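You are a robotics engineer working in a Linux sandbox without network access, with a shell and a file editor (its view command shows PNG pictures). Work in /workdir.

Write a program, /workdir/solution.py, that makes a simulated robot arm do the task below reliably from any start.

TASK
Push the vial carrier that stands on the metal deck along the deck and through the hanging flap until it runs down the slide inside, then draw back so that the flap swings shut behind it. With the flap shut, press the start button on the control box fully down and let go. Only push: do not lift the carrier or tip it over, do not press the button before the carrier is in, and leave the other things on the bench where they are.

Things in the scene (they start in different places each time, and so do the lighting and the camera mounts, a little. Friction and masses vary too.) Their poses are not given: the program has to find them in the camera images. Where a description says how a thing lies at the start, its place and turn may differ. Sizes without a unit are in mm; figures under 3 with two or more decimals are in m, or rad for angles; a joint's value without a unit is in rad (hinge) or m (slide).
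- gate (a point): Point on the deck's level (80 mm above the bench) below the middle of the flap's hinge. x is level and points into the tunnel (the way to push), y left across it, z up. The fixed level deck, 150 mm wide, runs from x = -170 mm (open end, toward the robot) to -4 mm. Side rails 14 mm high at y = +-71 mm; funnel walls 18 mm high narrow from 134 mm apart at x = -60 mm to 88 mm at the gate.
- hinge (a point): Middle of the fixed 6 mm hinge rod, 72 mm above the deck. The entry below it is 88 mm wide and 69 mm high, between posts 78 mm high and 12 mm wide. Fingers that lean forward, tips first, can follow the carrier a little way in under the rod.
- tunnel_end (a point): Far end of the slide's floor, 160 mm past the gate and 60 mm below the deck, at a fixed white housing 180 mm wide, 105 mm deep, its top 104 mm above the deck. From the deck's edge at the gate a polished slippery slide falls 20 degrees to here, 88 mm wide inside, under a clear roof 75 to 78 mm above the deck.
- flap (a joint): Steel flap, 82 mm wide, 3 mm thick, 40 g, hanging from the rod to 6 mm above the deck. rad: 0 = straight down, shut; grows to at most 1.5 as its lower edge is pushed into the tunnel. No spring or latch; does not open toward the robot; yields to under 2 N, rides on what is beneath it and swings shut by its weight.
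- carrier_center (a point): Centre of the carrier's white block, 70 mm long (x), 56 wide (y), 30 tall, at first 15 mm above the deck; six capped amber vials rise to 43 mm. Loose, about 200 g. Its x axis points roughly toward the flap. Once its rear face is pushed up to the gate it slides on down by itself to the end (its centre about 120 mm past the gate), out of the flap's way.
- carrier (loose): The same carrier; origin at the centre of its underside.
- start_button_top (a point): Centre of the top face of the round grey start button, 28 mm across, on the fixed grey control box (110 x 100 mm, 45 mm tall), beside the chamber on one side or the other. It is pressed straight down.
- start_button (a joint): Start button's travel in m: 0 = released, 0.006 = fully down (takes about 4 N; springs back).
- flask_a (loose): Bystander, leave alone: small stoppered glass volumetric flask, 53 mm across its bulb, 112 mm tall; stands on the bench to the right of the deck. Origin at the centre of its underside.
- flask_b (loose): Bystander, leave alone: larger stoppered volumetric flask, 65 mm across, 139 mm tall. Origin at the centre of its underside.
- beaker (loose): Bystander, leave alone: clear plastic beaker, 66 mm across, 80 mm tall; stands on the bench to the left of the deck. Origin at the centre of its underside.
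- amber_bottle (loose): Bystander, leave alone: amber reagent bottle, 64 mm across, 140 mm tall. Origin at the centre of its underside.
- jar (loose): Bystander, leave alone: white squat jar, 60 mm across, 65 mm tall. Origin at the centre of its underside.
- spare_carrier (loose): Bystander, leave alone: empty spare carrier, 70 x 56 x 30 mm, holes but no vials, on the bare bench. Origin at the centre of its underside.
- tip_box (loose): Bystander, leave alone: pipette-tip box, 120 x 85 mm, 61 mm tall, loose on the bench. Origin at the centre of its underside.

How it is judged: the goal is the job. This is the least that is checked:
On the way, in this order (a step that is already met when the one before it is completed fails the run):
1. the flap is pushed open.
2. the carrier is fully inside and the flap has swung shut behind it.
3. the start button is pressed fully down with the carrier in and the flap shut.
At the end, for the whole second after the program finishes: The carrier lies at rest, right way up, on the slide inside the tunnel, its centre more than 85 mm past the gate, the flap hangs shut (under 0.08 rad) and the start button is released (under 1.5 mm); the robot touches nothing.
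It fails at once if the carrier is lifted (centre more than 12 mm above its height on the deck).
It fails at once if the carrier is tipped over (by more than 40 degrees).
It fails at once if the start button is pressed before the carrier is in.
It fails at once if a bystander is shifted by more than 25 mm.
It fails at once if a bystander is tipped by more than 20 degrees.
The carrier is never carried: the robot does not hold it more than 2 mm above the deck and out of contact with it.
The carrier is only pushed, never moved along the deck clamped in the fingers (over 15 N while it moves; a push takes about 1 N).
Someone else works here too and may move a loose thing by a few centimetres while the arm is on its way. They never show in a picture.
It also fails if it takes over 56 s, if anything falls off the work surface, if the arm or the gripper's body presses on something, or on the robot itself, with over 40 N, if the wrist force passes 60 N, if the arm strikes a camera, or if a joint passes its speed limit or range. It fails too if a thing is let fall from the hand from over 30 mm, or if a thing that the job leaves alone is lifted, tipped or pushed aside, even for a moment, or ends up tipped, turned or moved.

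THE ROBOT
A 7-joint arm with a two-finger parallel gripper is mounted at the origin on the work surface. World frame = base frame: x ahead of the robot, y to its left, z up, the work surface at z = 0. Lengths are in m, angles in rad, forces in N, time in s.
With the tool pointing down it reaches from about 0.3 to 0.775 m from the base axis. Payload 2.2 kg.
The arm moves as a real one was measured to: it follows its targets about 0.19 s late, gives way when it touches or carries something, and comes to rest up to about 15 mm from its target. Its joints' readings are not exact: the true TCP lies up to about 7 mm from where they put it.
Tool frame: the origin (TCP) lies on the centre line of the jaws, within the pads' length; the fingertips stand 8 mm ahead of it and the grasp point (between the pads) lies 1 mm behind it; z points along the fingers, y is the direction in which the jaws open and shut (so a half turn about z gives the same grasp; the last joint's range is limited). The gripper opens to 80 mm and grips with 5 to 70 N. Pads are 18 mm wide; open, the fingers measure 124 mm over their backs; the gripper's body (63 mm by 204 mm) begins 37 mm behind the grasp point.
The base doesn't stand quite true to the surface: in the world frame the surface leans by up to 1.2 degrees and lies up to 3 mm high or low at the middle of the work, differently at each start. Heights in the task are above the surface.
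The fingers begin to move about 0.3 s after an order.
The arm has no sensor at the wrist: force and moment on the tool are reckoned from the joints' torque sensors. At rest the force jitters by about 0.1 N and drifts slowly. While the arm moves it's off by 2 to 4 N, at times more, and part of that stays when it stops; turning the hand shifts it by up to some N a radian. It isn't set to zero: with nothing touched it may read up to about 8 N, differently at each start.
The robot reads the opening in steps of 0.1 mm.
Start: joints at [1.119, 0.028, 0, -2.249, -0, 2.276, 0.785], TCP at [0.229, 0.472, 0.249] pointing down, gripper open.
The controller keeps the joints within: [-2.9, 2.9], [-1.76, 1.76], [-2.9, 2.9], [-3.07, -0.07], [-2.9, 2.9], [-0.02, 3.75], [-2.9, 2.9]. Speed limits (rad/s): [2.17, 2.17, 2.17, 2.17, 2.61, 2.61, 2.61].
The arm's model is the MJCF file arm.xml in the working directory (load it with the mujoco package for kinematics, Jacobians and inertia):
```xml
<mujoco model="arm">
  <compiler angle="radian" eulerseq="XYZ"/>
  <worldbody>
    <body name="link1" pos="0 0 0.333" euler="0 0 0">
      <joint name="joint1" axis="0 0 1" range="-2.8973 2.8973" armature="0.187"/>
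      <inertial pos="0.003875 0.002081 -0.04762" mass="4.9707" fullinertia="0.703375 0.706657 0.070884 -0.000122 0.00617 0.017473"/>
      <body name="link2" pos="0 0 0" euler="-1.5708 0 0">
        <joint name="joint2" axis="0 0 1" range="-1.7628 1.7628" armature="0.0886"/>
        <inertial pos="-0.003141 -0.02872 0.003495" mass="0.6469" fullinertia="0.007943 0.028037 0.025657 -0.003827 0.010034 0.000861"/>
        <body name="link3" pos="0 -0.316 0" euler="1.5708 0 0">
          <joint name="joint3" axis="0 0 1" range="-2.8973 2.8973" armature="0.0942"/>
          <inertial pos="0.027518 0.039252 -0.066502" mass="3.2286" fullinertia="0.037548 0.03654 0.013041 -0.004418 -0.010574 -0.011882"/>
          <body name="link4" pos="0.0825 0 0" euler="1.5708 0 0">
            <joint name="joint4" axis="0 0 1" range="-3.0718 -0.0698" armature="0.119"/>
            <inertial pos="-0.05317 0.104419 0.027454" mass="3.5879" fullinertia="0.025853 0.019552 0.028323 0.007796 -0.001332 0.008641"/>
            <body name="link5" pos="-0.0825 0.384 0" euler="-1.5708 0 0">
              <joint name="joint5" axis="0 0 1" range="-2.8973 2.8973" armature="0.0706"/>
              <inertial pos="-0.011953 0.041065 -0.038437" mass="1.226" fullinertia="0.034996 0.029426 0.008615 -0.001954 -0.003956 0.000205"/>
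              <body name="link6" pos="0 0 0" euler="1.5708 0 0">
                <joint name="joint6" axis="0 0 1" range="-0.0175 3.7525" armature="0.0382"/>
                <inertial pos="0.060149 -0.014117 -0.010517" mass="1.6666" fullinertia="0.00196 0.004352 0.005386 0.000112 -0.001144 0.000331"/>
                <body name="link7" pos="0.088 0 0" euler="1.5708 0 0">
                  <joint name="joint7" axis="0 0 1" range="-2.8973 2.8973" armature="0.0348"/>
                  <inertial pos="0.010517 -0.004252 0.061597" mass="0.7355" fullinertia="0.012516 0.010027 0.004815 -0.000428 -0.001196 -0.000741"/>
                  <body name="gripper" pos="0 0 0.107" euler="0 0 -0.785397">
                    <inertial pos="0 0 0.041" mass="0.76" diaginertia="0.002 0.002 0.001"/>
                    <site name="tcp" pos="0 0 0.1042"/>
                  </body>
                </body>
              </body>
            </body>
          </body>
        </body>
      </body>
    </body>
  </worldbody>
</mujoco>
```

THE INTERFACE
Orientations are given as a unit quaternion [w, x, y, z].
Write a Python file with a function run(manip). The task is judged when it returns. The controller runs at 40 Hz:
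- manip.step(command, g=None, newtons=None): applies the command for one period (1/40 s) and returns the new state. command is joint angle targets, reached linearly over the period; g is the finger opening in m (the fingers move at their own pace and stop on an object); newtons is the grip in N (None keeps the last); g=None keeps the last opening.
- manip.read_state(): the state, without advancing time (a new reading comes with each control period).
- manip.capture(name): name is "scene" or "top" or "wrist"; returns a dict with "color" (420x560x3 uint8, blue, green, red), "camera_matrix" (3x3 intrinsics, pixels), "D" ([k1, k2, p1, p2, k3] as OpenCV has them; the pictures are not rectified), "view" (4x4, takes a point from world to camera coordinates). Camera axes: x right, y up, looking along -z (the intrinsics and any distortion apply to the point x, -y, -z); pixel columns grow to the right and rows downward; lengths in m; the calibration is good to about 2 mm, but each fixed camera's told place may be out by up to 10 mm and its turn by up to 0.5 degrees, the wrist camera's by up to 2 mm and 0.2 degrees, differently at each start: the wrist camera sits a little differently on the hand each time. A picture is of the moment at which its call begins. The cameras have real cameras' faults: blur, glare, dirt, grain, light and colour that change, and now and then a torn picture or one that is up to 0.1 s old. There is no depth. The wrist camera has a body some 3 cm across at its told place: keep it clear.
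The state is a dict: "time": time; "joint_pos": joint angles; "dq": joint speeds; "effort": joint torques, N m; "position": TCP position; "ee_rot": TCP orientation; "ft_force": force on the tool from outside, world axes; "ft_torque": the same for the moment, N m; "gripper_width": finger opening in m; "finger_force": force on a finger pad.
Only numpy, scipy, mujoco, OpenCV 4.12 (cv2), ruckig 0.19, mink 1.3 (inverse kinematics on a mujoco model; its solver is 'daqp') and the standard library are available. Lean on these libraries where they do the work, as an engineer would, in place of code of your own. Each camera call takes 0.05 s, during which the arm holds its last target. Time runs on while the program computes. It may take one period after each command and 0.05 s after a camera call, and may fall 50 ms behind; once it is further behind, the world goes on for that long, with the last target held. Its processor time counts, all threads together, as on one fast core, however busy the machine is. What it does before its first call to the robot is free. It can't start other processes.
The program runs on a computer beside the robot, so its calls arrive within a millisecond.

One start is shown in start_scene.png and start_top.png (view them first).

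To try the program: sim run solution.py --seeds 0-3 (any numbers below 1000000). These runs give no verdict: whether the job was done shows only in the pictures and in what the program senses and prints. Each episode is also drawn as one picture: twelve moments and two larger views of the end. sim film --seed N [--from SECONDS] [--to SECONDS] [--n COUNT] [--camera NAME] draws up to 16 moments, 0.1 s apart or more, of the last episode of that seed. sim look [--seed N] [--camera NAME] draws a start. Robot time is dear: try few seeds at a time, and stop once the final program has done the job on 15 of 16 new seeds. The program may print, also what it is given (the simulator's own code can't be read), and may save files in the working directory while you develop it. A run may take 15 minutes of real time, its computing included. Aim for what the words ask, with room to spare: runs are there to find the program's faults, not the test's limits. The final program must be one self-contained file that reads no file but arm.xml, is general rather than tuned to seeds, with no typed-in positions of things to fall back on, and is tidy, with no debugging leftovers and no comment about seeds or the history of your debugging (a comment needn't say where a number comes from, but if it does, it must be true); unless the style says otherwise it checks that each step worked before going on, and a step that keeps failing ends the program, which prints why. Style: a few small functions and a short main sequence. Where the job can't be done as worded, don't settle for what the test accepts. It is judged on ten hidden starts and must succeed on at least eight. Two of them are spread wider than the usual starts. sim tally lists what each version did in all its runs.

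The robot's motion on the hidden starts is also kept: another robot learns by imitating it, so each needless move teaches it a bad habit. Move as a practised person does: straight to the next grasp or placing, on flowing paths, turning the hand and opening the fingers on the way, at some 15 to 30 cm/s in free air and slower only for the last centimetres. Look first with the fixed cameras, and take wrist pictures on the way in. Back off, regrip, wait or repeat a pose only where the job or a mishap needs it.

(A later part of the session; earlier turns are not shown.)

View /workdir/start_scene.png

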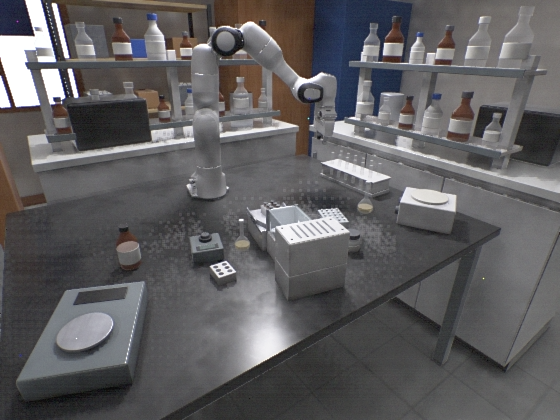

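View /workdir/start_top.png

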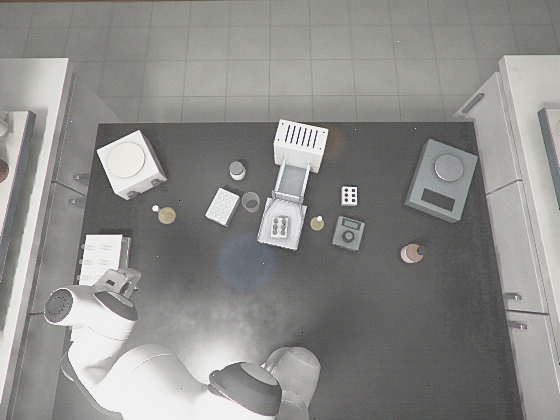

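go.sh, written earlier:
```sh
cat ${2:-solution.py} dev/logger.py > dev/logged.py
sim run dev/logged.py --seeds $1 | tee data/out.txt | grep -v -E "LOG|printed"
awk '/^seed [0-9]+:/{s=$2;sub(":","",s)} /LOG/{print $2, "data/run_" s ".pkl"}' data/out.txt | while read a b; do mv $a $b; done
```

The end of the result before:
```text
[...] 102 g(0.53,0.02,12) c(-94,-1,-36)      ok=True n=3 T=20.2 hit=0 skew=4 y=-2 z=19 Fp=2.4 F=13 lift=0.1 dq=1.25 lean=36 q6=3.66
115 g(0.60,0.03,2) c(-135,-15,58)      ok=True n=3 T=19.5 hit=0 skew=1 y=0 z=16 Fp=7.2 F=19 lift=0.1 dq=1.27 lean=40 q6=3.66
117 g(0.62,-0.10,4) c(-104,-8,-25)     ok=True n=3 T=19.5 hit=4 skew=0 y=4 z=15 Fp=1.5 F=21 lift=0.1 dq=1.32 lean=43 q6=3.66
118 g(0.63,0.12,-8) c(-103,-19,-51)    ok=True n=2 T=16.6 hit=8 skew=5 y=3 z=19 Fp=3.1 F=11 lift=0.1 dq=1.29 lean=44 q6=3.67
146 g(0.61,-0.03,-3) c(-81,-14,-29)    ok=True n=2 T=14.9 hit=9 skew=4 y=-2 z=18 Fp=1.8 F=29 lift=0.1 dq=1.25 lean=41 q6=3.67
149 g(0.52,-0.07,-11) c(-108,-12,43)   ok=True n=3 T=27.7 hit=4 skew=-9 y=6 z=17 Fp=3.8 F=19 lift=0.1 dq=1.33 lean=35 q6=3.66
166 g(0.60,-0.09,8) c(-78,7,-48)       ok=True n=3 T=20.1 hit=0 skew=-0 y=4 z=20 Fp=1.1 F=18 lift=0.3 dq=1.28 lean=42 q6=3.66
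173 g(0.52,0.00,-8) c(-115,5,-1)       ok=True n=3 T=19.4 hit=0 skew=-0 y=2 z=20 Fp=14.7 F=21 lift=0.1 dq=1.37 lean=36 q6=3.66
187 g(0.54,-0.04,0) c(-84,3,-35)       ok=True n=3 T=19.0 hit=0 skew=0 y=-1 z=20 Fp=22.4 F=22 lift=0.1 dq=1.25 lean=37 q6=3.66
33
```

```bash
cd /workdir; sed -i 's/abs(carrier\[1, 3\]) > 0.007/abs(carrier[1, 3]) > 0.006/' solution.py; python - <<'E'
s=open('solution.py').read()
open('dev/v_side.py','w').write(s.replace("for push in pushes) < 0.002","for push in pushes) < 1"))
v=s.replace("    room = np.interp(x, (-0.07","    if x[0]<-.13: y=np.interp(x,(x[0]+.02,-.09,0),(y[0],-.024,-.022));return np.c_[x,y,0*x+PUSH_HEIGHT,0*x-.18]\n    room = np.interp(x, (-0.07")
open('dev/v_jam.py','w').write(v)
v=s.replace("    room = np.interp(x, (-0.07","    if x[0]<-.12: x=np.linspace(x[0],-.04,13)\n    room = np.interp(x, (-0.07")
open('dev/v_short.py','w').write(v)
E
bash dev/go.sh 20 dev/v_jam.py; bash dev/go.sh 8 dev/v_short.py; python dev/summ.py 20 8; python dev/ana.py 20 > /dev/null
```

View /workdir/pics/s20.png

```text
seed 20: ran (16.1 s, 0.25 s of it while the program computed)
  peaks (forces smoothed over 0.04 s; joint_speed as a share of its limit): {'wrist_N': 12.94, 'joint_speed': 0.45}
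seed 20 drawn, picture: /workdir/pics/film_21_20.png
1 run
seed 8: ran (15.59 s, 0.27 s of it while the program computed)
  peaks (forces smoothed over 0.04 s; joint_speed as a share of its limit): {'wrist_N': 12.79, 'joint_speed': 0.41}
seed 8 drawn, picture: /workdir/pics/film_22_8.png
1 run
20: g(0.58,0.02,1) s0.93 s0.80 r1.00/88 c(-97,0,84) r0.92/86 c(-99,-2,84) c(-66,-19,86) PUSH[x-71 z19-24 F20] r0.90/87 c(-43,-12,-80) r0.95/85 c(-42,-12,-84) c(-14,-4,-86) PUSH[x-1 z18-26 F7] s0.88 s0.86 c- r0.80/50 BTN[True [ 3.  3. -5.]] q4 -3.00 q6 3.68 gaps []
8: g(0.57,0.08,7) s0.92 s0.74 r1.00/86 c(-87,-1,-2) r0.92/84 c(-90,-2,-2) c(-57,0,2) PUSH[x-41 z20-25 F5] r0.92/84 c(-12,2,0) r0.97/83 c- r0.95/83 c(-11,3,0) c- PUSH[x-1 z18-24 F4] s0.92 s0.81 c- r0.92/48 BTN[True [ 3.  3. -5.]] q4 -3.01 q6 3.66 gaps []
```

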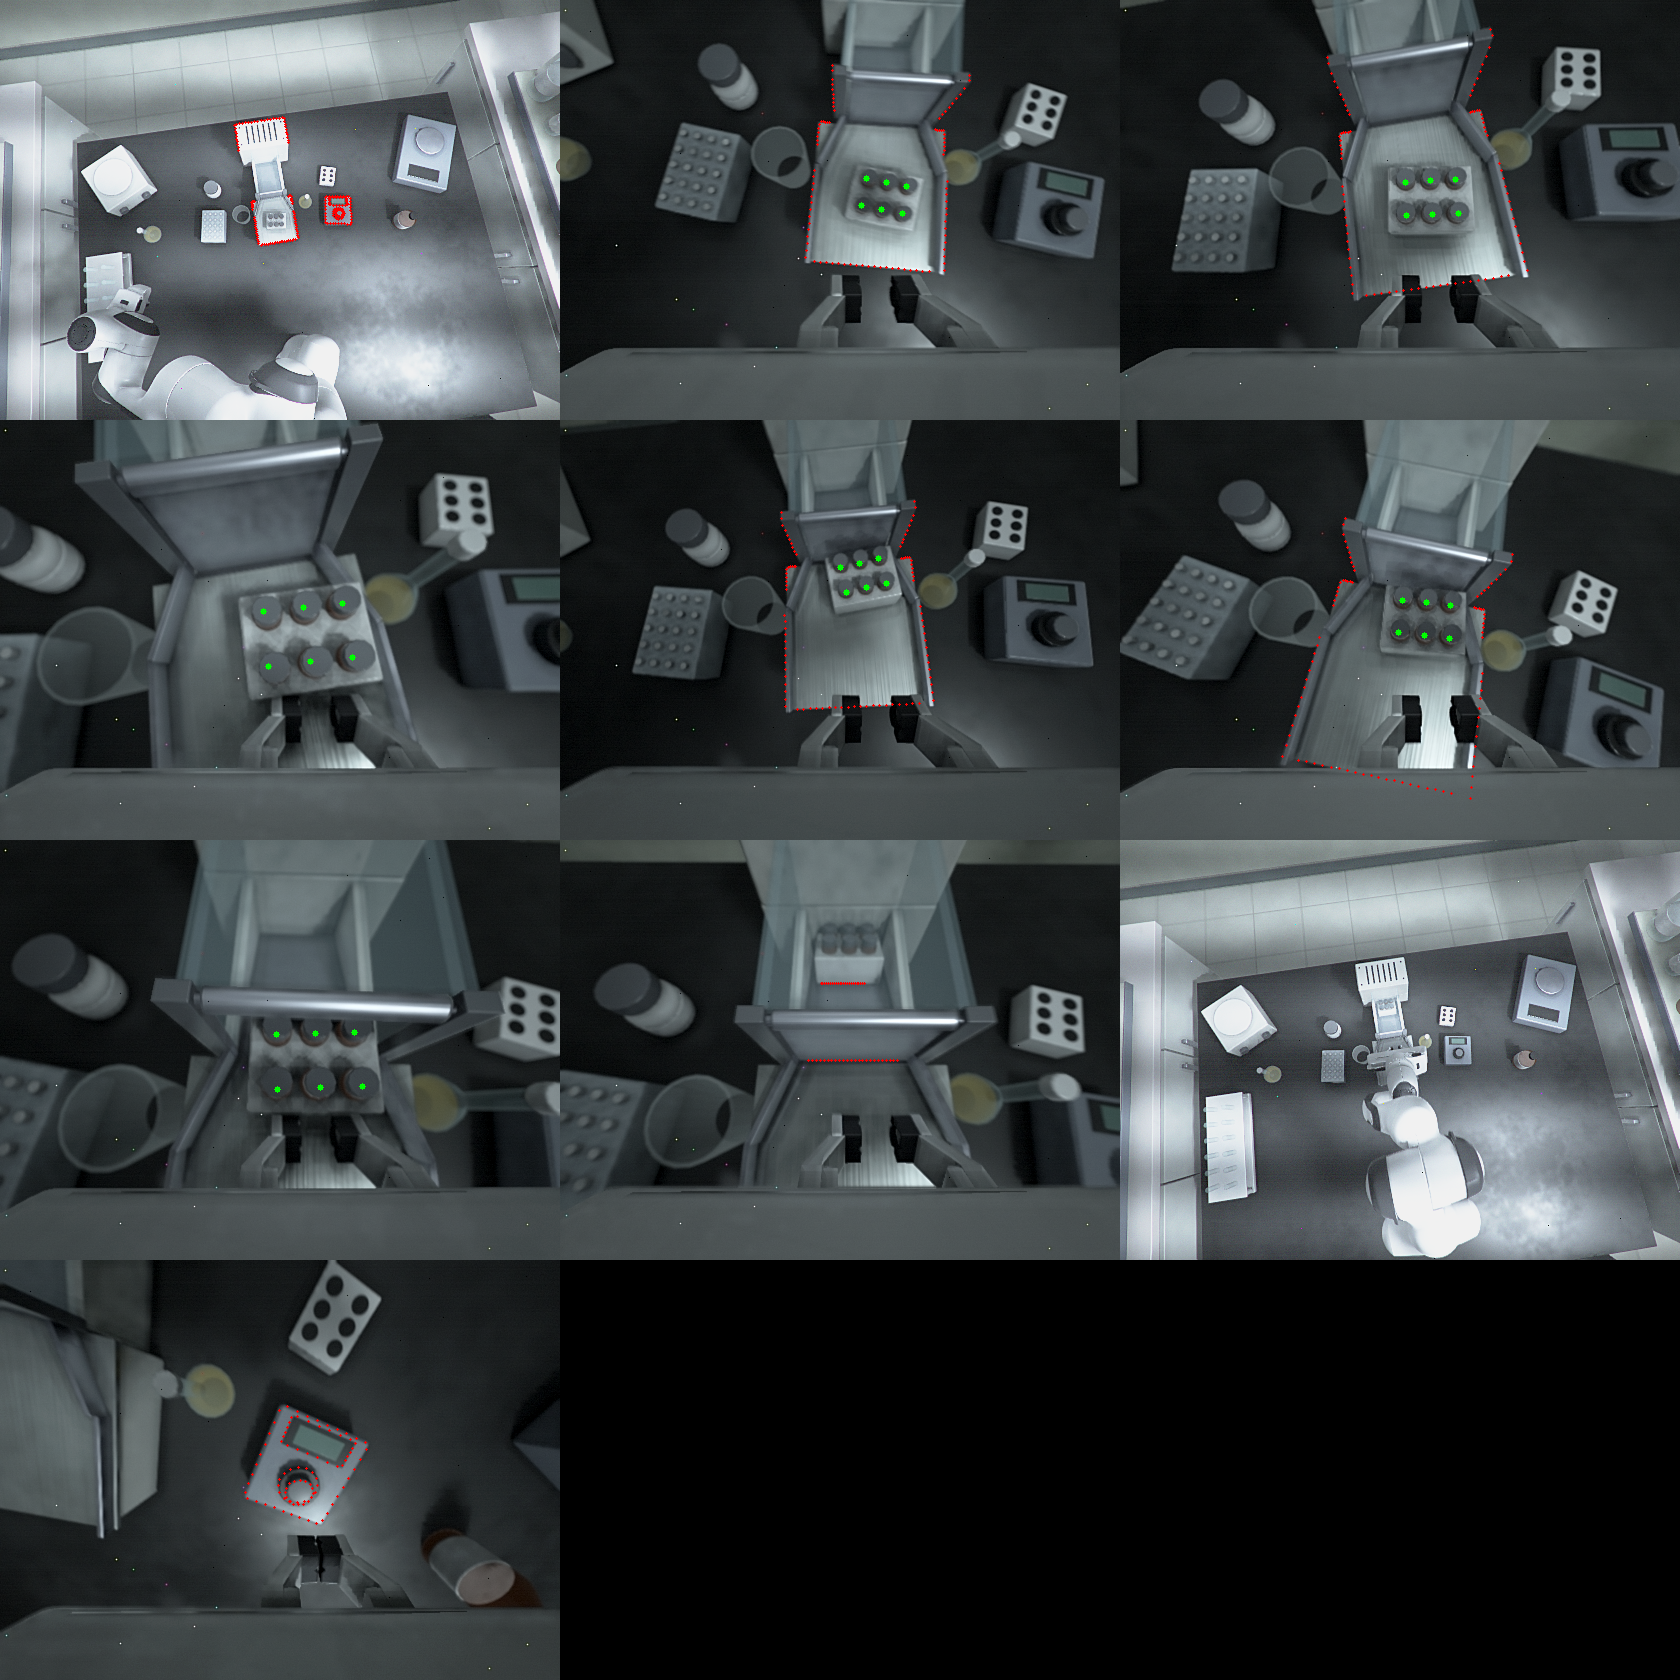

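```bash
cd /workdir; python - <<'E'
from dev.ed import Ed
e=Ed('solution.py')
e.rep("FINGER_GAP = 0.018\nNOSE_HALF_WIDTH = 0.022","PUSH_GAP, SHUT_GAP, FINGER_WIDTH = 0.018, 0.002, 0.013\nNOSE_HALF_WIDTH = PUSH_GAP / 2 + FINGER_WIDTH")
e.rep("self.opening = FINGER_GAP","self.opening = PUSH_GAP");e.rep("arm.opening = 0.002","arm.opening = SHUT_GAP")
e.rep("    places = np.linspace(abs(y) + outermost + 0.014, abreast + 0.004, 4) + NOSE_HALF_WIDTH\n","    start = min(abs(y) + outermost + 0.011, DECK_HALF_WIDTH)\n    places = np.linspace(start, abreast + 0.004, 4) + FINGER_WIDTH\n")
e.rep("ENTRY_HALF_WIDTH = 0.044","DECK_HALF_WIDTH, ENTRY_HALF_WIDTH = 0.075, 0.044")
e.rep("return sideways_path(carrier)","return sideways_path(carrier), SHUT_GAP")
e.rep("    return np.c_[x.clip(max=PUSH_END), y.clip(-room, room), np.full(len(x), PUSH_HEIGHT), yaw]","    x, y = x.clip(max=PUSH_END), y.clip(-room, room)\n    return np.c_[x, y, np.full(len(x), PUSH_HEIGHT), yaw], PUSH_GAP")
e.rep("Nose waypoints (x, y, z, yaw) in the gate's frame, from behind the carrier to the gate.","Nose waypoints (x, y, z, yaw) in the gate's frame for the next push, and the finger gap.")
e.rep("        path = push_path(","        path, arm.opening = push_path(")
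open('dev/v_side.py','w').write(e.t.replace("for push in pushes) < 0.002","for push in pushes) < 1"))
E
python - <<'E'
from dev.ds import *
for s in range(1,14):
    D=load(f'data/run_{s}.pkl');t=tall_things(D['top'][0]);p=apply(np.linalg.inv(D['gate']),np.c_[t,t[:,0]*0]);k=np.hypot(p[:,0]+.05,p[:,1]+.13)<.055
    print(s,(p[k,:2].mean(0)*1e3).round(),k.sum(),len(t),end='; ')
E
sed -i 's/S.FINGER_GAP/S.PUSH_GAP/' dev/fake.py; bash dev/go.sh 9 dev/v_side.py; python dev/summ.py 9; python dev/ana.py 9 >/dev/null; sim film --seed 9 --from 3 --to 10 --n 16 --camera wrist
```

```text
1 [ -34. -132.] 20 115; 2 [ -51. -124.] 22 93; 3 [ -30. -133.] 15 115; 4 [ -21. -123.] 23 87; 5 [ -61. -119.] 22 243; 6 [ -31. -133.] 21 112; 7 [ -23. -129.] 18 85; 8 [ -56. -127.] 21 105; 9 [ -57. -130.] 20 113; 10 [ -39. -119.] 18 105; 11 [ -18. -119.] 17 84; 12 [ -20. -118.] 19 102; 13 [ -20. -124.] 14 98; seed 9: ran (16.24 s, 0.17 s of it while the program computed)
  peaks (forces smoothed over 0.04 s; joint_speed as a share of its limit): {'wrist_N': 12.81, 'joint_speed': 0.47}
seed 9 drawn, picture: /workdir/pics/film_23_9.png
1 run
9: g(0.56,-0.01,7) s0.88 s0.79 r0.94/85 c(-93,-10,-12) r0.92/84 c(-92,-14,-12) c(-94,0,-6) PUSH[x-82 z33-82 F6] r0.99/84 c(-95,3,-4) r0.97/85 c(-96,4,-4) c(-65,5,0) PUSH[x-0 z18-25 F5] s0.75 s0.84 c- r0.92/48 BTN[True [ 0. -1. -4.]] q4 -3.02 q6 3.66 gaps []
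picture: /workdir/pics/part_0_9.png
```

View /workdir/pics/part_0_9.png

```bash
cd /workdir; cat solution.py; awk 'length>100' solution.py
```

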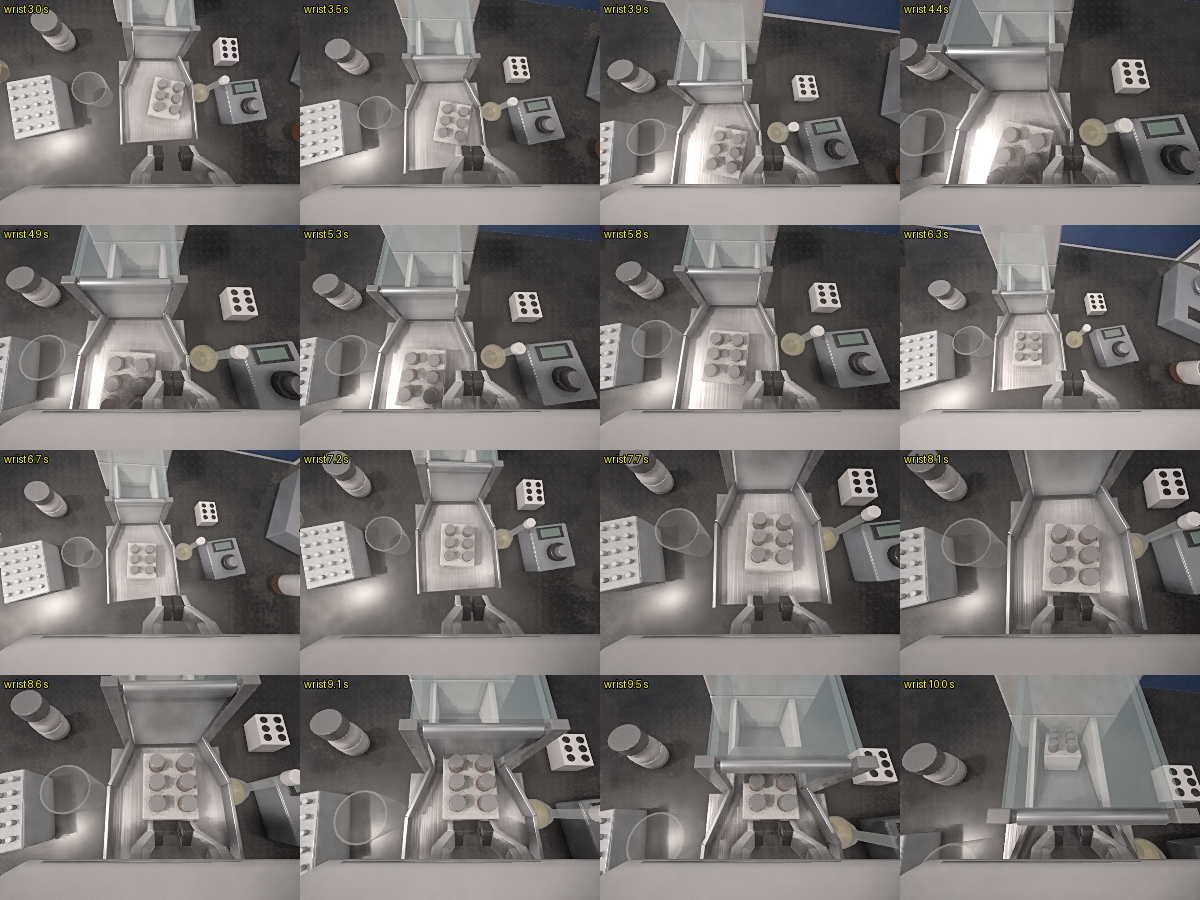

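```text
"""Push the vial carrier through the flap, draw back, and press the start button.

Things are found by fitting edge models to the pictures: roughly with the top camera,
then closely with the wrist camera on the way in, which cancels the arm's own errors.
Poses are 4x4 matrices. Lengths are in m, except in the edge models, which are in mm.
"""
import cv2
import mink
import mujoco
import numpy as np
import ruckig
from numpy.lib.stride_tricks import sliding_window_view
from scipy.interpolate import CubicSpline
from scipy.optimize import least_squares
from scipy.spatial.transform import Rotation

PERIOD = 0.025
LAG = 0.19
TRIES = 4
FREE_SPEED, NEAR_SPEED, PUSH_SPEED, PRESS_SPEED = 0.28, 0.15, 0.07, 0.025

# The arm's give and friction, fitted roughly to its recorded motion.
JOINT_STIFFNESS = np.diag([56.0, 42, 70, 35, 49, 35, 14])
TOOL_STIFFNESS = np.diag([370.0] * 3 + [8.0] * 3)
JOINT_FRICTION = np.array([1.1, 0.8, 1.2, 0.65, 1.15, 0.95, 0.4])

# The "nose" is the front edge of the fingertips, which does the pushing.
NOSE = np.array([0.009, 0.0, 0.008])
PUSH_GAP, SHUT_GAP, FINGER_WIDTH = 0.018, 0.002, 0.013
NOSE_HALF_WIDTH = PUSH_GAP / 2 + FINGER_WIDTH
WRIST_BEND = 3.65
PUSH_HEIGHT, SIDEWAYS_HEIGHT = 0.021, 0.036
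NOSE_ROOM = 0.036  # How far from the middle of the deck the nose stays clear of the rails.
STAND_OFF = 0.02
PUSH_END = 0.0
JAM_FORCE, PRESS_FORCE = 14.0, 9.0
WRIST_VIEW = (560, 350)  # Columns and rows of the wrist picture that the hand leaves free.

DECK_HEIGHT, BOX_HEIGHT = 0.080, 0.045
DECK_HALF_WIDTH, ENTRY_HALF_WIDTH = 0.075, 0.044
CARRIER_HALF_SIZE = np.array([0.035, 0.028])
BUTTON_RISE, BUTTON_TRAVEL = 0.022, 0.006


class StepFailed(Exception):
    """A step of the job could not be done; the message says why."""


# ---------------------------------------------------------------- geometry

def pose(x=0.0, y=0.0, z=0.0, yaw=0.0, pitch=0.0, roll=0.0):
    frame = np.eye(4)
    frame[:3, :3] = Rotation.from_euler("ZYX", [yaw, pitch, roll]).as_matrix()
    frame[:3, 3] = x, y, z
    return frame


def apply(frame, points):
    return np.asarray(points) @ frame[:3, :3].T + frame[:3, 3]


def yaw_of(frame):
    return np.arctan2(frame[1, 0], frame[0, 0])


def line(start, end, count):
    """Edge samples (pairs of close points) along a line whose left side is the brighter."""
    along = np.subtract(end, start)
    points = start + np.outer((np.arange(count) + 0.5) / count, along)
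    return np.stack([points, points + along / np.linalg.norm(along)], 1) / 1000


def disc(x, y, z, radius, count):
    """Edge samples round a bright disc."""
    angle = np.linspace(0, 2 * np.pi, count, endpoint=False)[:, None] + [0, 0.02]
    return (radius * np.stack([np.cos(angle), np.sin(angle), 0 * angle], 2) + [x, y, z]) / 1000


def panel(rear, front, half_width, count):
    """Edge samples round a bright rectangle."""
    corners = [(rear, -half_width, 0), (front, -half_width, 0),
               (front, half_width, 0), (rear, half_width, 0)]
    return np.vstack([line(corners[i - 1], corners[i], count) for i in range(4)])


def dark(edges):
    return edges[:, ::-1]


def both_sides(*left_parts):
    left = np.vstack(left_parts)
    return np.vstack([left, left[:, ::-1] * [1, -1, 1]])


DECK = both_sides(line((-170, 68, 0), (-170, 0, 0), 10),
                  line((-65, 73, 14), (-168, 73, 14), 14),
                  line((-5, 75, 0), (-35, 75, 0), 6),
                  line((-4, 62, 0), (-4, 74, 0), 5))
POSTS = both_sides(line((-6, 56, 76), (-6, 56, 25), 8), line((5, 56, 78), (-5, 56, 78), 2))
HOUSING = both_sides(line((265, 0, 104), (265, 90, 104), 8),
                     line((265, 90, 104), (160, 90, 104), 10))
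FLAP_FOOT = line((-1.5, 36, 6), (-1.5, -36, 6), 24)
CARRIER_REAR = line((0, 26, 0), (0, -26, 0), 24)
CAP_CENTRES = np.array([complex(x, y) for x in (-19.3, 0, 19.3) for y in (-13.2, 13.2)])
CAP_RADIUS, CAP_HEIGHT = 7.4, 43
# The box's origin is on its top face, below the centre of the button.
BOX = np.vstack([panel(-39, 69, 49, 9), dark(panel(35, 65, 35, 6)),
                 dark(disc(0, 0, 6, 21, 16)), disc(0, 0, 1000 * BUTTON_RISE, 14, 16)])
SLIDE = pose(x=-0.004, pitch=np.radians(20))


# ---------------------------------------------------------------- vision

def project(shot, points):
    """Pixel positions of world points."""
    seen = apply(shot["view"], points)
    depth = np.maximum(-seen[..., 2], 1e-3)
    x, y = seen[..., 0] / depth, -seen[..., 1] / depth
    k1, k2, p1, p2, k3 = shot["D"]
    r2 = x * x + y * y
    gain = 1 + r2 * (k1 + r2 * (k2 + r2 * k3)) + 2 * (p1 * y + p2 * x)
    (fx, _, cx), (_, fy, cy), _ = shot["camera_matrix"]
    return np.stack([fx * (x * gain + p2 * r2) + cx, fy * (y * gain + p1 * r2) + cy], -1)


def sample(image, pixels):
    return cv2.remap(image, pixels.astype(np.float32), None, cv2.INTER_LINEAR, borderValue=np.nan)


def grey_of(shot):
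    grey = cv2.cvtColor(shot["color"], cv2.COLOR_BGR2GRAY).astype(np.float32)
    return cv2.GaussianBlur(grey, (0, 0), 0.9)


def grid(half_cells, cell):
    x, y = cell * np.mgrid[-half_cells[0]:half_cells[0] + 1, -half_cells[1]:half_cells[1] + 1]
    return np.stack([x, y, 0 * x], -1)


def edge_maps(plan, directions):
    """How clearly each cell of a plan view brightens toward each direction, from -1 to 1."""
    slope = np.nan_to_num([cv2.Sobel(plan, -1, 0, 1), cv2.Sobel(plan, -1, 1, 0)]) / 8
    slope /= np.hypot(*slope) + 0.5 + 0.015 * np.nan_to_num(plan)
    angle = np.linspace(0, 2 * np.pi, directions, endpoint=False, dtype=np.float32)[:, None, None]
    return np.cos(angle) * slope[0] + np.sin(angle) * slope[1]


def search(shot, edges, around, span, turns, cell):
    """Try a model at all shifts (+-span) and turns (degrees) about a pose: (score, best pose)."""
    directions = 24
    shifts = np.round(np.divide(span, cell)).astype(int)
    margin = int(np.linalg.norm(edges[:, 0, :2], axis=1).max() / cell) + 1
    heights, layer = np.unique(edges[:, 0, 2].round(4), return_inverse=True)
    grey, cells = grey_of(shot), grid(shifts + margin, cell)
    plans = [sample(grey, project(shot, apply(around, cells + [0, 0, z]))) for z in heights]
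    maps = np.array([edge_maps(plan, directions) for plan in plans])
    windows = sliding_window_view(maps, 2 * shifts + 1, axis=(2, 3))
    found = []
    for turn in np.radians(turns):
        points = (edges[..., 0] + 1j * edges[..., 1]) * np.exp(1j * turn) / cell
        facing = np.angle(1j * (points[:, 1] - points[:, 0])) / (2 * np.pi) * directions
        facing, row, column = np.round([facing, points[:, 0].real, points[:, 0].imag]).astype(int)
        score = windows[layer, facing, margin + row, margin + column].mean(0)
        x, y = cell * (np.unravel_index(score.argmax(), score.shape) - shifts)
        found.append((score.max(), x, y, turn))
    score, x, y, turn = max(found)
    return score, around @ pose(x, y, 0, turn)


def nearest_edges(grey, pixels, reach):
    """Look across each projected edge sample for its edge: (places, normals, found)."""
    along = pixels[:, 1] - pixels[:, 0]
    normal = along[:, ::-1] * [1, -1] / (np.linalg.norm(along, axis=1, keepdims=True) + 1e-9)
    offset = np.arange(-reach - 0.5, reach + 0.6, 0.25)
    profile = sample(grey, pixels[:, :1] + offset[:, None] * normal[:, None])
    rise, offset = np.nan_to_num(profile[:, 4:] - profile[:, :-4]), offset[2:-2]
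    best = offset[(rise * np.exp(-0.5 * (offset / reach) ** 2)).argmax(1)]
    found = (rise.max(1) > 2) & (abs(best) < reach)
    return pixels[:, 0] + best[:, None] * normal, normal, found


def refine(shot, edges, guess):
    """Fit a model's pose to a wrist picture: (share of the edges in view that fit, pose)."""
    doubt = np.array([0.01, 0.01, 0.01, 0.05, 0.005, 0.005])
    grey, change = grey_of(shot), np.zeros(6)
    for reach in (7, 3):
        pixels = project(shot, apply(guess @ pose(*change * doubt), edges))
        places, normals, found = nearest_edges(grey, pixels, reach)

        def misfit(trial):
            points = project(shot, apply(guess @ pose(*trial * doubt), edges[:, 0]))
            return np.r_[((points - places) * normals).sum(1)[found], 0.5 * trial]

        fit = least_squares(misfit, change, loss="cauchy", f_scale=reach / 4, max_nfev=12)
        change = fit.x
    in_view = np.all((pixels[:, 0] > 0) & (pixels[:, 0] < WRIST_VIEW), axis=1).sum()
    share = np.sum(abs(fit.fun[:-6]) < 1.5) / max(in_view, 0.6 * len(edges))
    return share, guess @ pose(*change * doubt)


def tall_things(shot):
    """Bench positions (x, y) that look yellow or amber: the flasks and the bottle."""
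    lab = cv2.cvtColor(cv2.GaussianBlur(shot["color"], (0, 0), 2.5), cv2.COLOR_BGR2Lab)
    points = apply(pose(0.5, 0, 0.03), grid((35, 60), 0.01))
    warmth = sample(lab[..., 1:].sum(2, dtype=np.float32), project(shot, points))
    return points[warmth > np.nanmedian(warmth) + 4.5][:, :2]


def survey(arm):
    """Rough poses of the gate and the control box, and the tall things, from the top camera."""
    for _ in range(2 * TRIES):
        shot = arm.capture("top")
        gate_score, gate = search(shot, np.vstack([DECK, HOUSING]), pose(0.55, 0, DECK_HEIGHT),
                                  (0.2, 0.35), range(-45, 46, 2), 0.004)
        box_score, box = search(shot, BOX, gate @ pose(z=BOX_HEIGHT - DECK_HEIGHT),
                                (0.25, 0.42), range(-45, 46, 5), 0.003)
        if gate_score > 0.35 and box_score > 0.35:
            return gate, box, tall_things(shot)
    raise StepFailed("the top camera does not show the chamber and the control box")


def look_closely(arm, name, guess, level_edges, other_edges=()):
    """Find a fixed thing with the wrist camera while the arm moves on: (pose, picture)."""
    for _ in range(2 * TRIES):
        shot = arm.capture("wrist")
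        level = pose(*guess[:3, 3], yaw_of(guess))
        _, rough = search(shot, level_edges, level, (0.035, 0.035), range(-4, 5, 2), 0.003)
        arm.tick()
        share, fitted = refine(shot, np.vstack([level_edges, *other_edges]), rough)
        arm.tick()
        if share > 0.6 and abs(fitted[2, 3] - guess[2, 3]) < 0.025:
            return fitted, shot
    raise StepFailed(f"the wrist camera does not show the {name}")


def cap_map(plan):
    """How much each cell of a 1 mm plan view looks like the centre of a vial's cap."""
    def radial(field, kernel):
        return sum(cv2.filter2D(part(field).copy(), -1, part(kernel).copy())
                   for part in (np.real, np.imag))

    slope = np.nan_to_num(cv2.Sobel(plan, -1, 0, 1) + 1j * cv2.Sobel(plan, -1, 1, 0))
    clarity = abs(slope) / (abs(slope) + np.median(abs(slope)) + 4)
    uphill = slope / (abs(slope) + 1e-6)
    offset = grid((11, 11), 1) @ [1, 1j, 0]
    rim, outward = np.exp(-0.8 * (abs(offset) - CAP_RADIUS) ** 2), np.exp(1j * np.angle(offset))
    # Shadows make a cap lighter than its surroundings here and there, so the sign counts little.
    return (radial(clarity * uphill ** 2, rim * outward ** 2)
            + 0.3 * radial(clarity * uphill, rim * outward)) / rim.sum()


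def carrier_on_deck(shot, gate):
    """The carrier's pose in the gate's frame, found by its six caps, or None."""
    margin = 26
    cells = grid((80 + margin, 42 + margin), 0.001) + (-0.082, 0, CAP_HEIGHT / 1000)
    caps = cap_map(sample(grey_of(shot), project(shot, apply(gate, cells))))
    windows = sliding_window_view(caps, np.subtract(caps.shape, 2 * margin))
    found = []
    for turn in np.radians(range(-90, 90, 2)):
        at = np.round(CAP_CENTRES * np.exp(1j * turn))
        six = windows[margin + at.real.astype(int), margin + at.imag.astype(int)]
        score = (six.mean(0) + six.min(0)) / 2
        found.append((score.max(), *np.unravel_index(score.argmax(), score.shape), turn))
    score, row, column, turn = max(found)
    return pose(*cells[margin + row, margin + column, :2], 0, turn) if score > 0.27 else None


def carrier_is_inside(shot, gate):
    """Whether the carrier's rear shows at the foot of the slide, looking over the hinge rod."""
    foot = gate @ SLIDE @ pose(x=0.102)
    return search(shot, CARRIER_REAR, foot, (0.016, 0.016), range(-20, 21, 5), 0.002)[0] > 0.4


def flap_is_shut(shot, gate):
    return search(shot, FLAP_FOOT, gate, (0.004, 0), (-2, 0, 2), 0.001)[0] > 0.3


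# ---------------------------------------------------------------- motion

class Stroke:
    """A smooth change of joint angles, rest to rest. Strokes that overlap in time add up."""

    def __init__(self, joints, noses, speed, start_time):
        joint_speed = 0.55 + 2.7 * speed
        lengths = np.maximum(np.linalg.norm(np.diff(noses, axis=0), axis=1),
                             abs(np.diff(joints, axis=0)).max(1) * speed / joint_speed)
        distance = np.r_[0, np.cumsum(lengths + 1e-5)]
        self.path = CubicSpline(distance, joints - joints[0], bc_type="natural")
        limits = ruckig.InputParameter(1)
        limits.current_position, limits.target_position = [0.0], [distance[-1]]
        limits.max_velocity, limits.max_acceleration, limits.max_jerk = [speed], [0.6], [3.0]
        self.timing = ruckig.Trajectory(1)
        ruckig.Ruckig(1).calculate(limits, self.timing)
        self.start, self.end = start_time, start_time + self.timing.duration

    def at(self, time):
        return self.path(self.timing.at_time(max(time - self.start, 0.0))[0][0])


class Arm:
    """Plans strokes of the nose and makes the soft, late arm follow them."""

    def __init__(self, manip):
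        spec = mujoco.MjSpec.from_file("arm.xml")
        spec.body("gripper").add_site(name="nose", pos=spec.site("tcp").pos + NOSE)
        self.model = spec.compile()
        self.model.jnt_range += [0.07, -0.1]
        self.config = mink.Configuration(self.model)
        self.limits = [mink.ConfigurationLimit(self.model)]
        self.manip = manip
        self.state = manip.read_state()
        self.clock = 0.0
        self.opening = PUSH_GAP
        self.halt()

    def halt(self):
        """Drop the plan and stay where the arm is."""
        self.origin = self.goal = np.array(self.state["joint_pos"])
        self.strokes = []
        self.trim, self.slip = np.zeros(7), np.zeros(7)

    def nose(self, joints=None):
        self.config.update(self.state["joint_pos"] if joints is None else joints)
        return self.config.data.site("nose").xpos.copy()

    def force(self):
        return np.array(self.state["ft_force"])

    def solve(self, target, turn_cost, posture, posture_cost):
        """Joint angles near a posture that bring the nose to a target pose."""
        hand = mink.FrameTask("nose", "site", 100.0, turn_cost)
        hand.set_target(mink.SE3.from_matrix(target))
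        rest = mink.PostureTask(self.model, posture_cost)
        rest.set_target(posture)
        self.config.update(posture.clip(*self.model.jnt_range.T))
        for _ in range(25):
            step = mink.solve_ik(self.config, [hand, rest], 1.0, "daqp", 0.08, limits=self.limits)
            self.config.integrate_inplace(step, 0.3 / max(abs(step).max(), 0.3))
            if abs(step).max() < 0.01:
                break
        joints = self.config.q
        if np.linalg.norm(self.nose(joints) - target[:3, 3]) > 0.004:
            raise StepFailed(f"the point {target[:3, 3].round(3)} is out of reach")
        return joints

    def upright(self, point, yaw):
        """Joint angles with the fingers pointing straight down and the nose at a point."""
        bearing = np.arctan2(point[1], point[0])
        posture = np.array([bearing, 0.4, 0, -2.2, 0, 2.6, np.pi / 4 + bearing - yaw])
        return self.solve(pose(*point, yaw, 0, np.pi), 1.0, posture, [0, 0, 1, 0, 0, 0, 0])

    def leaning(self, point, yaw):
        """Joint angles with the fingers leaning forward as far as the wrist bends."""
        bearing = np.arctan2(point[1], point[0])
        askew = yaw - bearing
        twist = -1.8 * np.tanh(1.2 * askew)
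        posture = np.array([bearing - 0.3 * askew, 0.3, 0, -2.7, twist, WRIST_BEND, np.pi / 4])
        return self.solve(pose(*point, yaw, -0.6, np.pi), [1.0, 0.1, 1.0],
                          posture, [0, 0, 2, 0, 0.12, 0.5, 0])

    def shifted(self, joints, shift):
        """Joint angles that displace the nose with next to no turning of the hand."""
        self.config.update(joints)
        hand = self.config.get_transform_frame_to_world("nose", "site").as_matrix()
        return self.solve(pose(*shift) @ hand, 1.0, joints, [0, 0, 2, 0, 2, 0, 0])

    def move(self, waypoints, speed):
        """Start a stroke from the end of the plan through the given joint angles."""
        joints = np.array([self.goal, *waypoints])
        if len(joints) == 2:
            joints = np.linspace(*joints, 8)
        self.strokes.append(Stroke(joints, [self.nose(q) for q in joints], speed, self.clock))
        self.goal = joints[-1]

    def planned(self, time):
        return self.origin + sum(stroke.at(time) for stroke in self.strokes)

    def tick(self):
        """One control period: the plan, plus allowance for friction, plus feedback."""
        error = self.planned(self.clock - LAG) - self.state["joint_pos"]
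        self.trim = np.clip(self.trim + 2.5 * PERIOD * error.clip(-0.01, 0.01), -0.03, 0.03)
        target = self.planned(self.clock + PERIOD)
        self.slip = np.clip(self.slip + (target - self.planned(self.clock)) / 0.003, -1, 1)
        self.config.update(target)
        jacobian = self.config.get_frame_jacobian("nose", "site")
        stiffness = JOINT_STIFFNESS + jacobian.T @ TOOL_STIFFNESS @ jacobian
        target = target + np.linalg.solve(stiffness, JOINT_FRICTION * self.slip)
        low, high = self.model.jnt_range.T
        command = np.clip(target + 0.3 * error + self.trim, low - 0.04, high + 0.06)
        self.state = self.manip.step(command, g=self.opening, newtons=20)
        self.clock += PERIOD

    def follow(self, overlap=0.0, until=lambda: False):
        """Run until the plan has `overlap` seconds left; True if `until` came first."""
        end = max((stroke.end for stroke in self.strokes), default=self.clock)
        while self.clock < end - overlap:
            self.tick()
            if until():
                return True
        return False

    def capture(self, camera):
        self.clock += 2 * PERIOD
        return self.manip.capture(camera)


# ---------------------------------------------------------------- the job

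def rear_faces(carrier, max_skew):
    """The carrier's faces toward the robot: (skew to the gate, half depth, half width) each."""
    faces = [(yaw_of(carrier) - quarter * np.pi / 2, *np.roll(CARRIER_HALF_SIZE, quarter))
             for quarter in (-1, 0, 1)]
    return [face for face in faces if abs(face[0]) < np.radians(max_skew)]


def heading_to_middle(y):
    """The heading that brings a carrier at y back toward the middle of the deck."""
    return -np.sign(y) * np.clip((abs(y) - 0.002) / 0.04, 0, 0.3)


def predict_push(carrier, skew, depth, half_width):
    """Roll out a push on one face: (least clearance, nose places as x + iy, hand yaws).

    Aslant or off centre the carrier would jam in the entry. So one end of the nose pushes
    near the trailing corner until the face lies against both fingers, and from then on the
    hand's yaw steers the carrier.
    """
    step, turning_radius = 0.003, 0.038
    centre = complex(*carrier[:2, 3])
    nose_end = 1j * np.copysign(NOSE_HALF_WIDTH, skew - heading_to_middle(centre.imag))
    noses, yaws, clearance = [], [], np.inf
    while len(noses) < 2 or noses[-1].real < PUSH_END:
        yaw = heading_to_middle(centre.imag) * np.clip(-centre.real / 0.03, 0, 1)
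        noses.append(centre + (nose_end - depth) * np.exp(1j * skew) - nose_end * np.exp(1j * yaw))
        yaws.append(yaw)
        corners = centre + (depth + half_width * np.array([1j, -1j])) * np.exp(1j * skew)
        clearance = min(clearance, NOSE_ROOM + 0.01 - abs(noses[-1].imag),
                        *(ENTRY_HALF_WIDTH - abs(corners.imag[corners.real > -0.01])))
        centre += step * np.exp(1j * skew)
        skew += np.clip(yaw - skew, -step / turning_radius, step / turning_radius)
    return clearance, noses, yaws


def sideways_path(carrier):
    """Nose waypoints that push the carrier from its side, over the walls, to the deck's middle."""
    x, y = carrier[:2, 3]
    across = abs(carrier[1, :2]) + 1e-6
    outermost, abreast = across @ CARRIER_HALF_SIZE, min(CARRIER_HALF_SIZE / across)
    start = min(abs(y) + outermost + 0.011, DECK_HALF_WIDTH)
    places = np.linspace(start, abreast + 0.004, 4) + FINGER_WIDTH
    path = [(min(x + 0.012, -0.02), np.copysign(place, y), SIDEWAYS_HEIGHT, 0) for place in places]
    return np.array([*path, np.add(path[-1], (-0.005, np.copysign(0.008, y), 0.025, 0))])


def push_path(carrier, hand_y):
    """Nose waypoints (x, y, z, yaw) in the gate's frame for the next push, and the finger gap.

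    Of two faces that can be pushed about equally well, the one nearer the hand is taken.
    A carrier too far off centre to be steered past the posts is first pushed sideways.
    """
    pushes = [predict_push(carrier, *face) for face in rear_faces(carrier, 58)]
    if max(push[0] for push in pushes) < 0.002 and abs(carrier[1, 3]) > 0.006:
        return sideways_path(carrier), SHUT_GAP
    _, noses, yaws = max(pushes, key=lambda push: push[0] - 0.15 * abs(push[1][0].imag - hand_y))
    run_up = STAND_OFF * np.exp(0.3j * np.angle(noses[1] - noses[0]))
    noses, yaws = np.r_[noses[0] - run_up, noses], np.r_[yaws[0], yaws]
    distance = np.r_[0, np.cumsum(abs(np.diff(noses)))]
    x, y, yaw = (np.interp(np.linspace(0, distance[-1], 13), distance, values)
                 for values in (noses.real, noses.imag, yaws))
    room = np.interp(x, (-0.07, -0.01), (NOSE_ROOM, 0.008))
    x, y = x.clip(max=PUSH_END), y.clip(-room, room)
    return np.c_[x, y, np.full(len(x), PUSH_HEIGHT), yaw], PUSH_GAP


def pushing_joints(arm, gate, x, y, z, yaw):
    return arm.leaning(apply(gate, (x, y, z)), yaw_of(gate) + yaw)


def find_carrier(arm, gate, left_at):
    """Look at the deck: (gate, carrier). Under the flap, a carrier is where it was left."""
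    for _ in range(TRIES):
        gate, shot = look_closely(arm, "deck", gate, DECK, [POSTS])
        carrier = carrier_on_deck(shot, gate)
        arm.tick()
        if carrier is not None:
            return gate, carrier
    if left_at is None:
        raise StepFailed("the carrier is not to be seen on the deck")
    return gate, left_at


def get_behind_carrier(arm, gate, left_at):
    """Come down behind the carrier, and check that it is still there: (gate, push path)."""
    def above(joints, height=0.045):
        return arm.shifted(joints, (0, 0, height))

    open_end = pushing_joints(arm, gate, -0.155, 0, PUSH_HEIGHT, 0)
    arm.move([above(open_end, 0.11)], FREE_SPEED)
    arm.follow(overlap=0.6)
    arm.move([above(open_end, 0.065)], NEAR_SPEED)
    aim = None
    for _ in range(TRIES + 1):
        arm.follow(overlap=0.42)
        gate, carrier = find_carrier(arm, gate, left_at)
        path, arm.opening = push_path(carrier, 0.0 if aim is None else aim[1])
        way = []
        if aim is not None:
            if np.linalg.norm(path[0, :2] - aim) < 0.013:
                return gate, path
            arm.halt()
            way = [above(arm.goal, 0.03)]
        aim, start = path[0, :2], pushing_joints(arm, gate, *path[0])
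        arm.move([*way, above(start), above(start, 0.022), start], NEAR_SPEED)
    raise StepFailed("the carrier is seen in a different place at each look")


def push(arm, gate, path):
    """Push along a path, stopping early if the carrier jams or strays: where the nose got to."""
    free_force = arm.force()

    def nose():
        return apply(np.linalg.inv(gate), arm.nose())

    def jammed():
        return np.linalg.norm(arm.force() - free_force) > JAM_FORCE

    def astray():
        seen = carrier_on_deck(arm.capture("wrist"), gate)
        return seen is not None and (not rear_faces(seen, 35) or abs(seen[1, 3] - nose()[1]) > 0.03)

    if not arm.follow(overlap=0.28, until=jammed):
        arm.move([pushing_joints(arm, gate, *waypoint) for waypoint in path[1:]], PUSH_SPEED)
        arm.follow(until=lambda: jammed() or nose()[0] > path[0, 0] + STAND_OFF + 0.035)
    if jammed() or astray() or arm.follow(overlap=-0.05, until=jammed):
        arm.halt()
    return nose()


def draw_back(arm, gate):
    """Start out of the entry, backward and then upward."""
    way_out = np.array([(-0.025, 0, 0.006), (-0.05, 0, 0.035), (-0.06, 0, 0.08)])
    arm.move([arm.shifted(arm.goal, shift) for shift in way_out @ gate[:3, :3].T], FREE_SPEED)
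    arm.follow(overlap=0.35)


def is_loaded(arm, gate):
    """Whether the wrist camera shows the flap shut, the carrier behind it and the deck empty."""
    for _ in range(2 * TRIES):
        shot = arm.capture("wrist")
        loaded = (flap_is_shut(shot, gate) and carrier_is_inside(shot, gate)
                  and carrier_on_deck(shot, gate) is None)
        arm.tick()
        if loaded:
            return True
        for _ in range(3):
            arm.tick()
    return False


def load_carrier(arm, gate):
    left_at = None
    for _ in range(TRIES):
        gate, path = get_behind_carrier(arm, gate, left_at)
        x, y, _ = push(arm, gate, path)
        draw_back(arm, gate)
        if np.hypot(x, y) < 0.03 and is_loaded(arm, gate):
            return
        left_at = pose(min(x + 0.03, 0.01)) if np.hypot(x, y) < 0.055 else None
    raise StepFailed("the carrier is not seen down the slide with the flap shut")


def pressing_yaw(gate, box, tall):
    """The least turn of the hand that keeps its body and camera well clear of tall things."""
    obstacles = np.vstack([tall, apply(gate, np.vstack([DECK, POSTS, HOUSING])[:, 0])[:, :2]])
    obstacles = obstacles - box[:2, 3]
    obstacles = obstacles[np.linalg.norm(obstacles, axis=1) > 0.065]  # Nearer is the box itself.
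    bearing = np.arctan2(box[1, 3], box[0, 3])

    def merit(yaw):
        x, y = (obstacles @ pose(yaw=yaw)[:2, :2]).T
        body = np.hypot(x, np.maximum(abs(y) - 0.08, 0)) - 0.032
        camera = np.hypot(x - 0.078, y - 0.02) - 0.02
        return min(body.min(), camera.min(), 0.05) - 0.01 * abs(yaw - yaw_of(gate))

    return max(bearing + np.radians(np.arange(-100, 125, 5)), key=merit)


def press_button(arm, box, yaw):
    """Come down on the button, press it to its stop and let go; True if the stop was felt."""
    def move_over_button(height, speed):
        top = pose(*apply(box, (0, 0, BUTTON_RISE)), yaw)
        arm.move([arm.upright(apply(top, (NOSE[0], 0, height)), yaw)], speed)

    arm.opening = SHUT_GAP
    move_over_button(0.11, FREE_SPEED)
    arm.follow(overlap=0.65)
    move_over_button(0.045, NEAR_SPEED)
    arm.follow(overlap=0.42)
    box, _ = look_closely(arm, "control box", box, BOX)
    move_over_button(0.007, NEAR_SPEED)
    arm.follow(overlap=0.25)
    free_force = arm.force()[2]
    move_over_button(-0.03, PRESS_SPEED)
    felt = arm.follow(overlap=-0.3, until=lambda: arm.force()[2] - free_force > PRESS_FORCE)
    depth = BUTTON_RISE - apply(np.linalg.inv(box), arm.nose())[2]
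    arm.halt()
    move_over_button(0.06, NEAR_SPEED)
    arm.follow(overlap=-LAG)
    return felt and -0.008 < depth - BUTTON_TRAVEL < 0.006


def run(manip):
    cv2.setNumThreads(1)
    arm = Arm(manip)
    try:
        gate, box, tall = survey(arm)
        load_carrier(arm, gate)
        yaw = pressing_yaw(gate, box, np.vstack([tall, tall_things(arm.capture("top"))]))
        if not any(press_button(arm, box, yaw) for _ in range(2)):
            raise StepFailed("the start button does not go fully down")
    except StepFailed as reason:
        print(f"Stopped: {reason}.")
```

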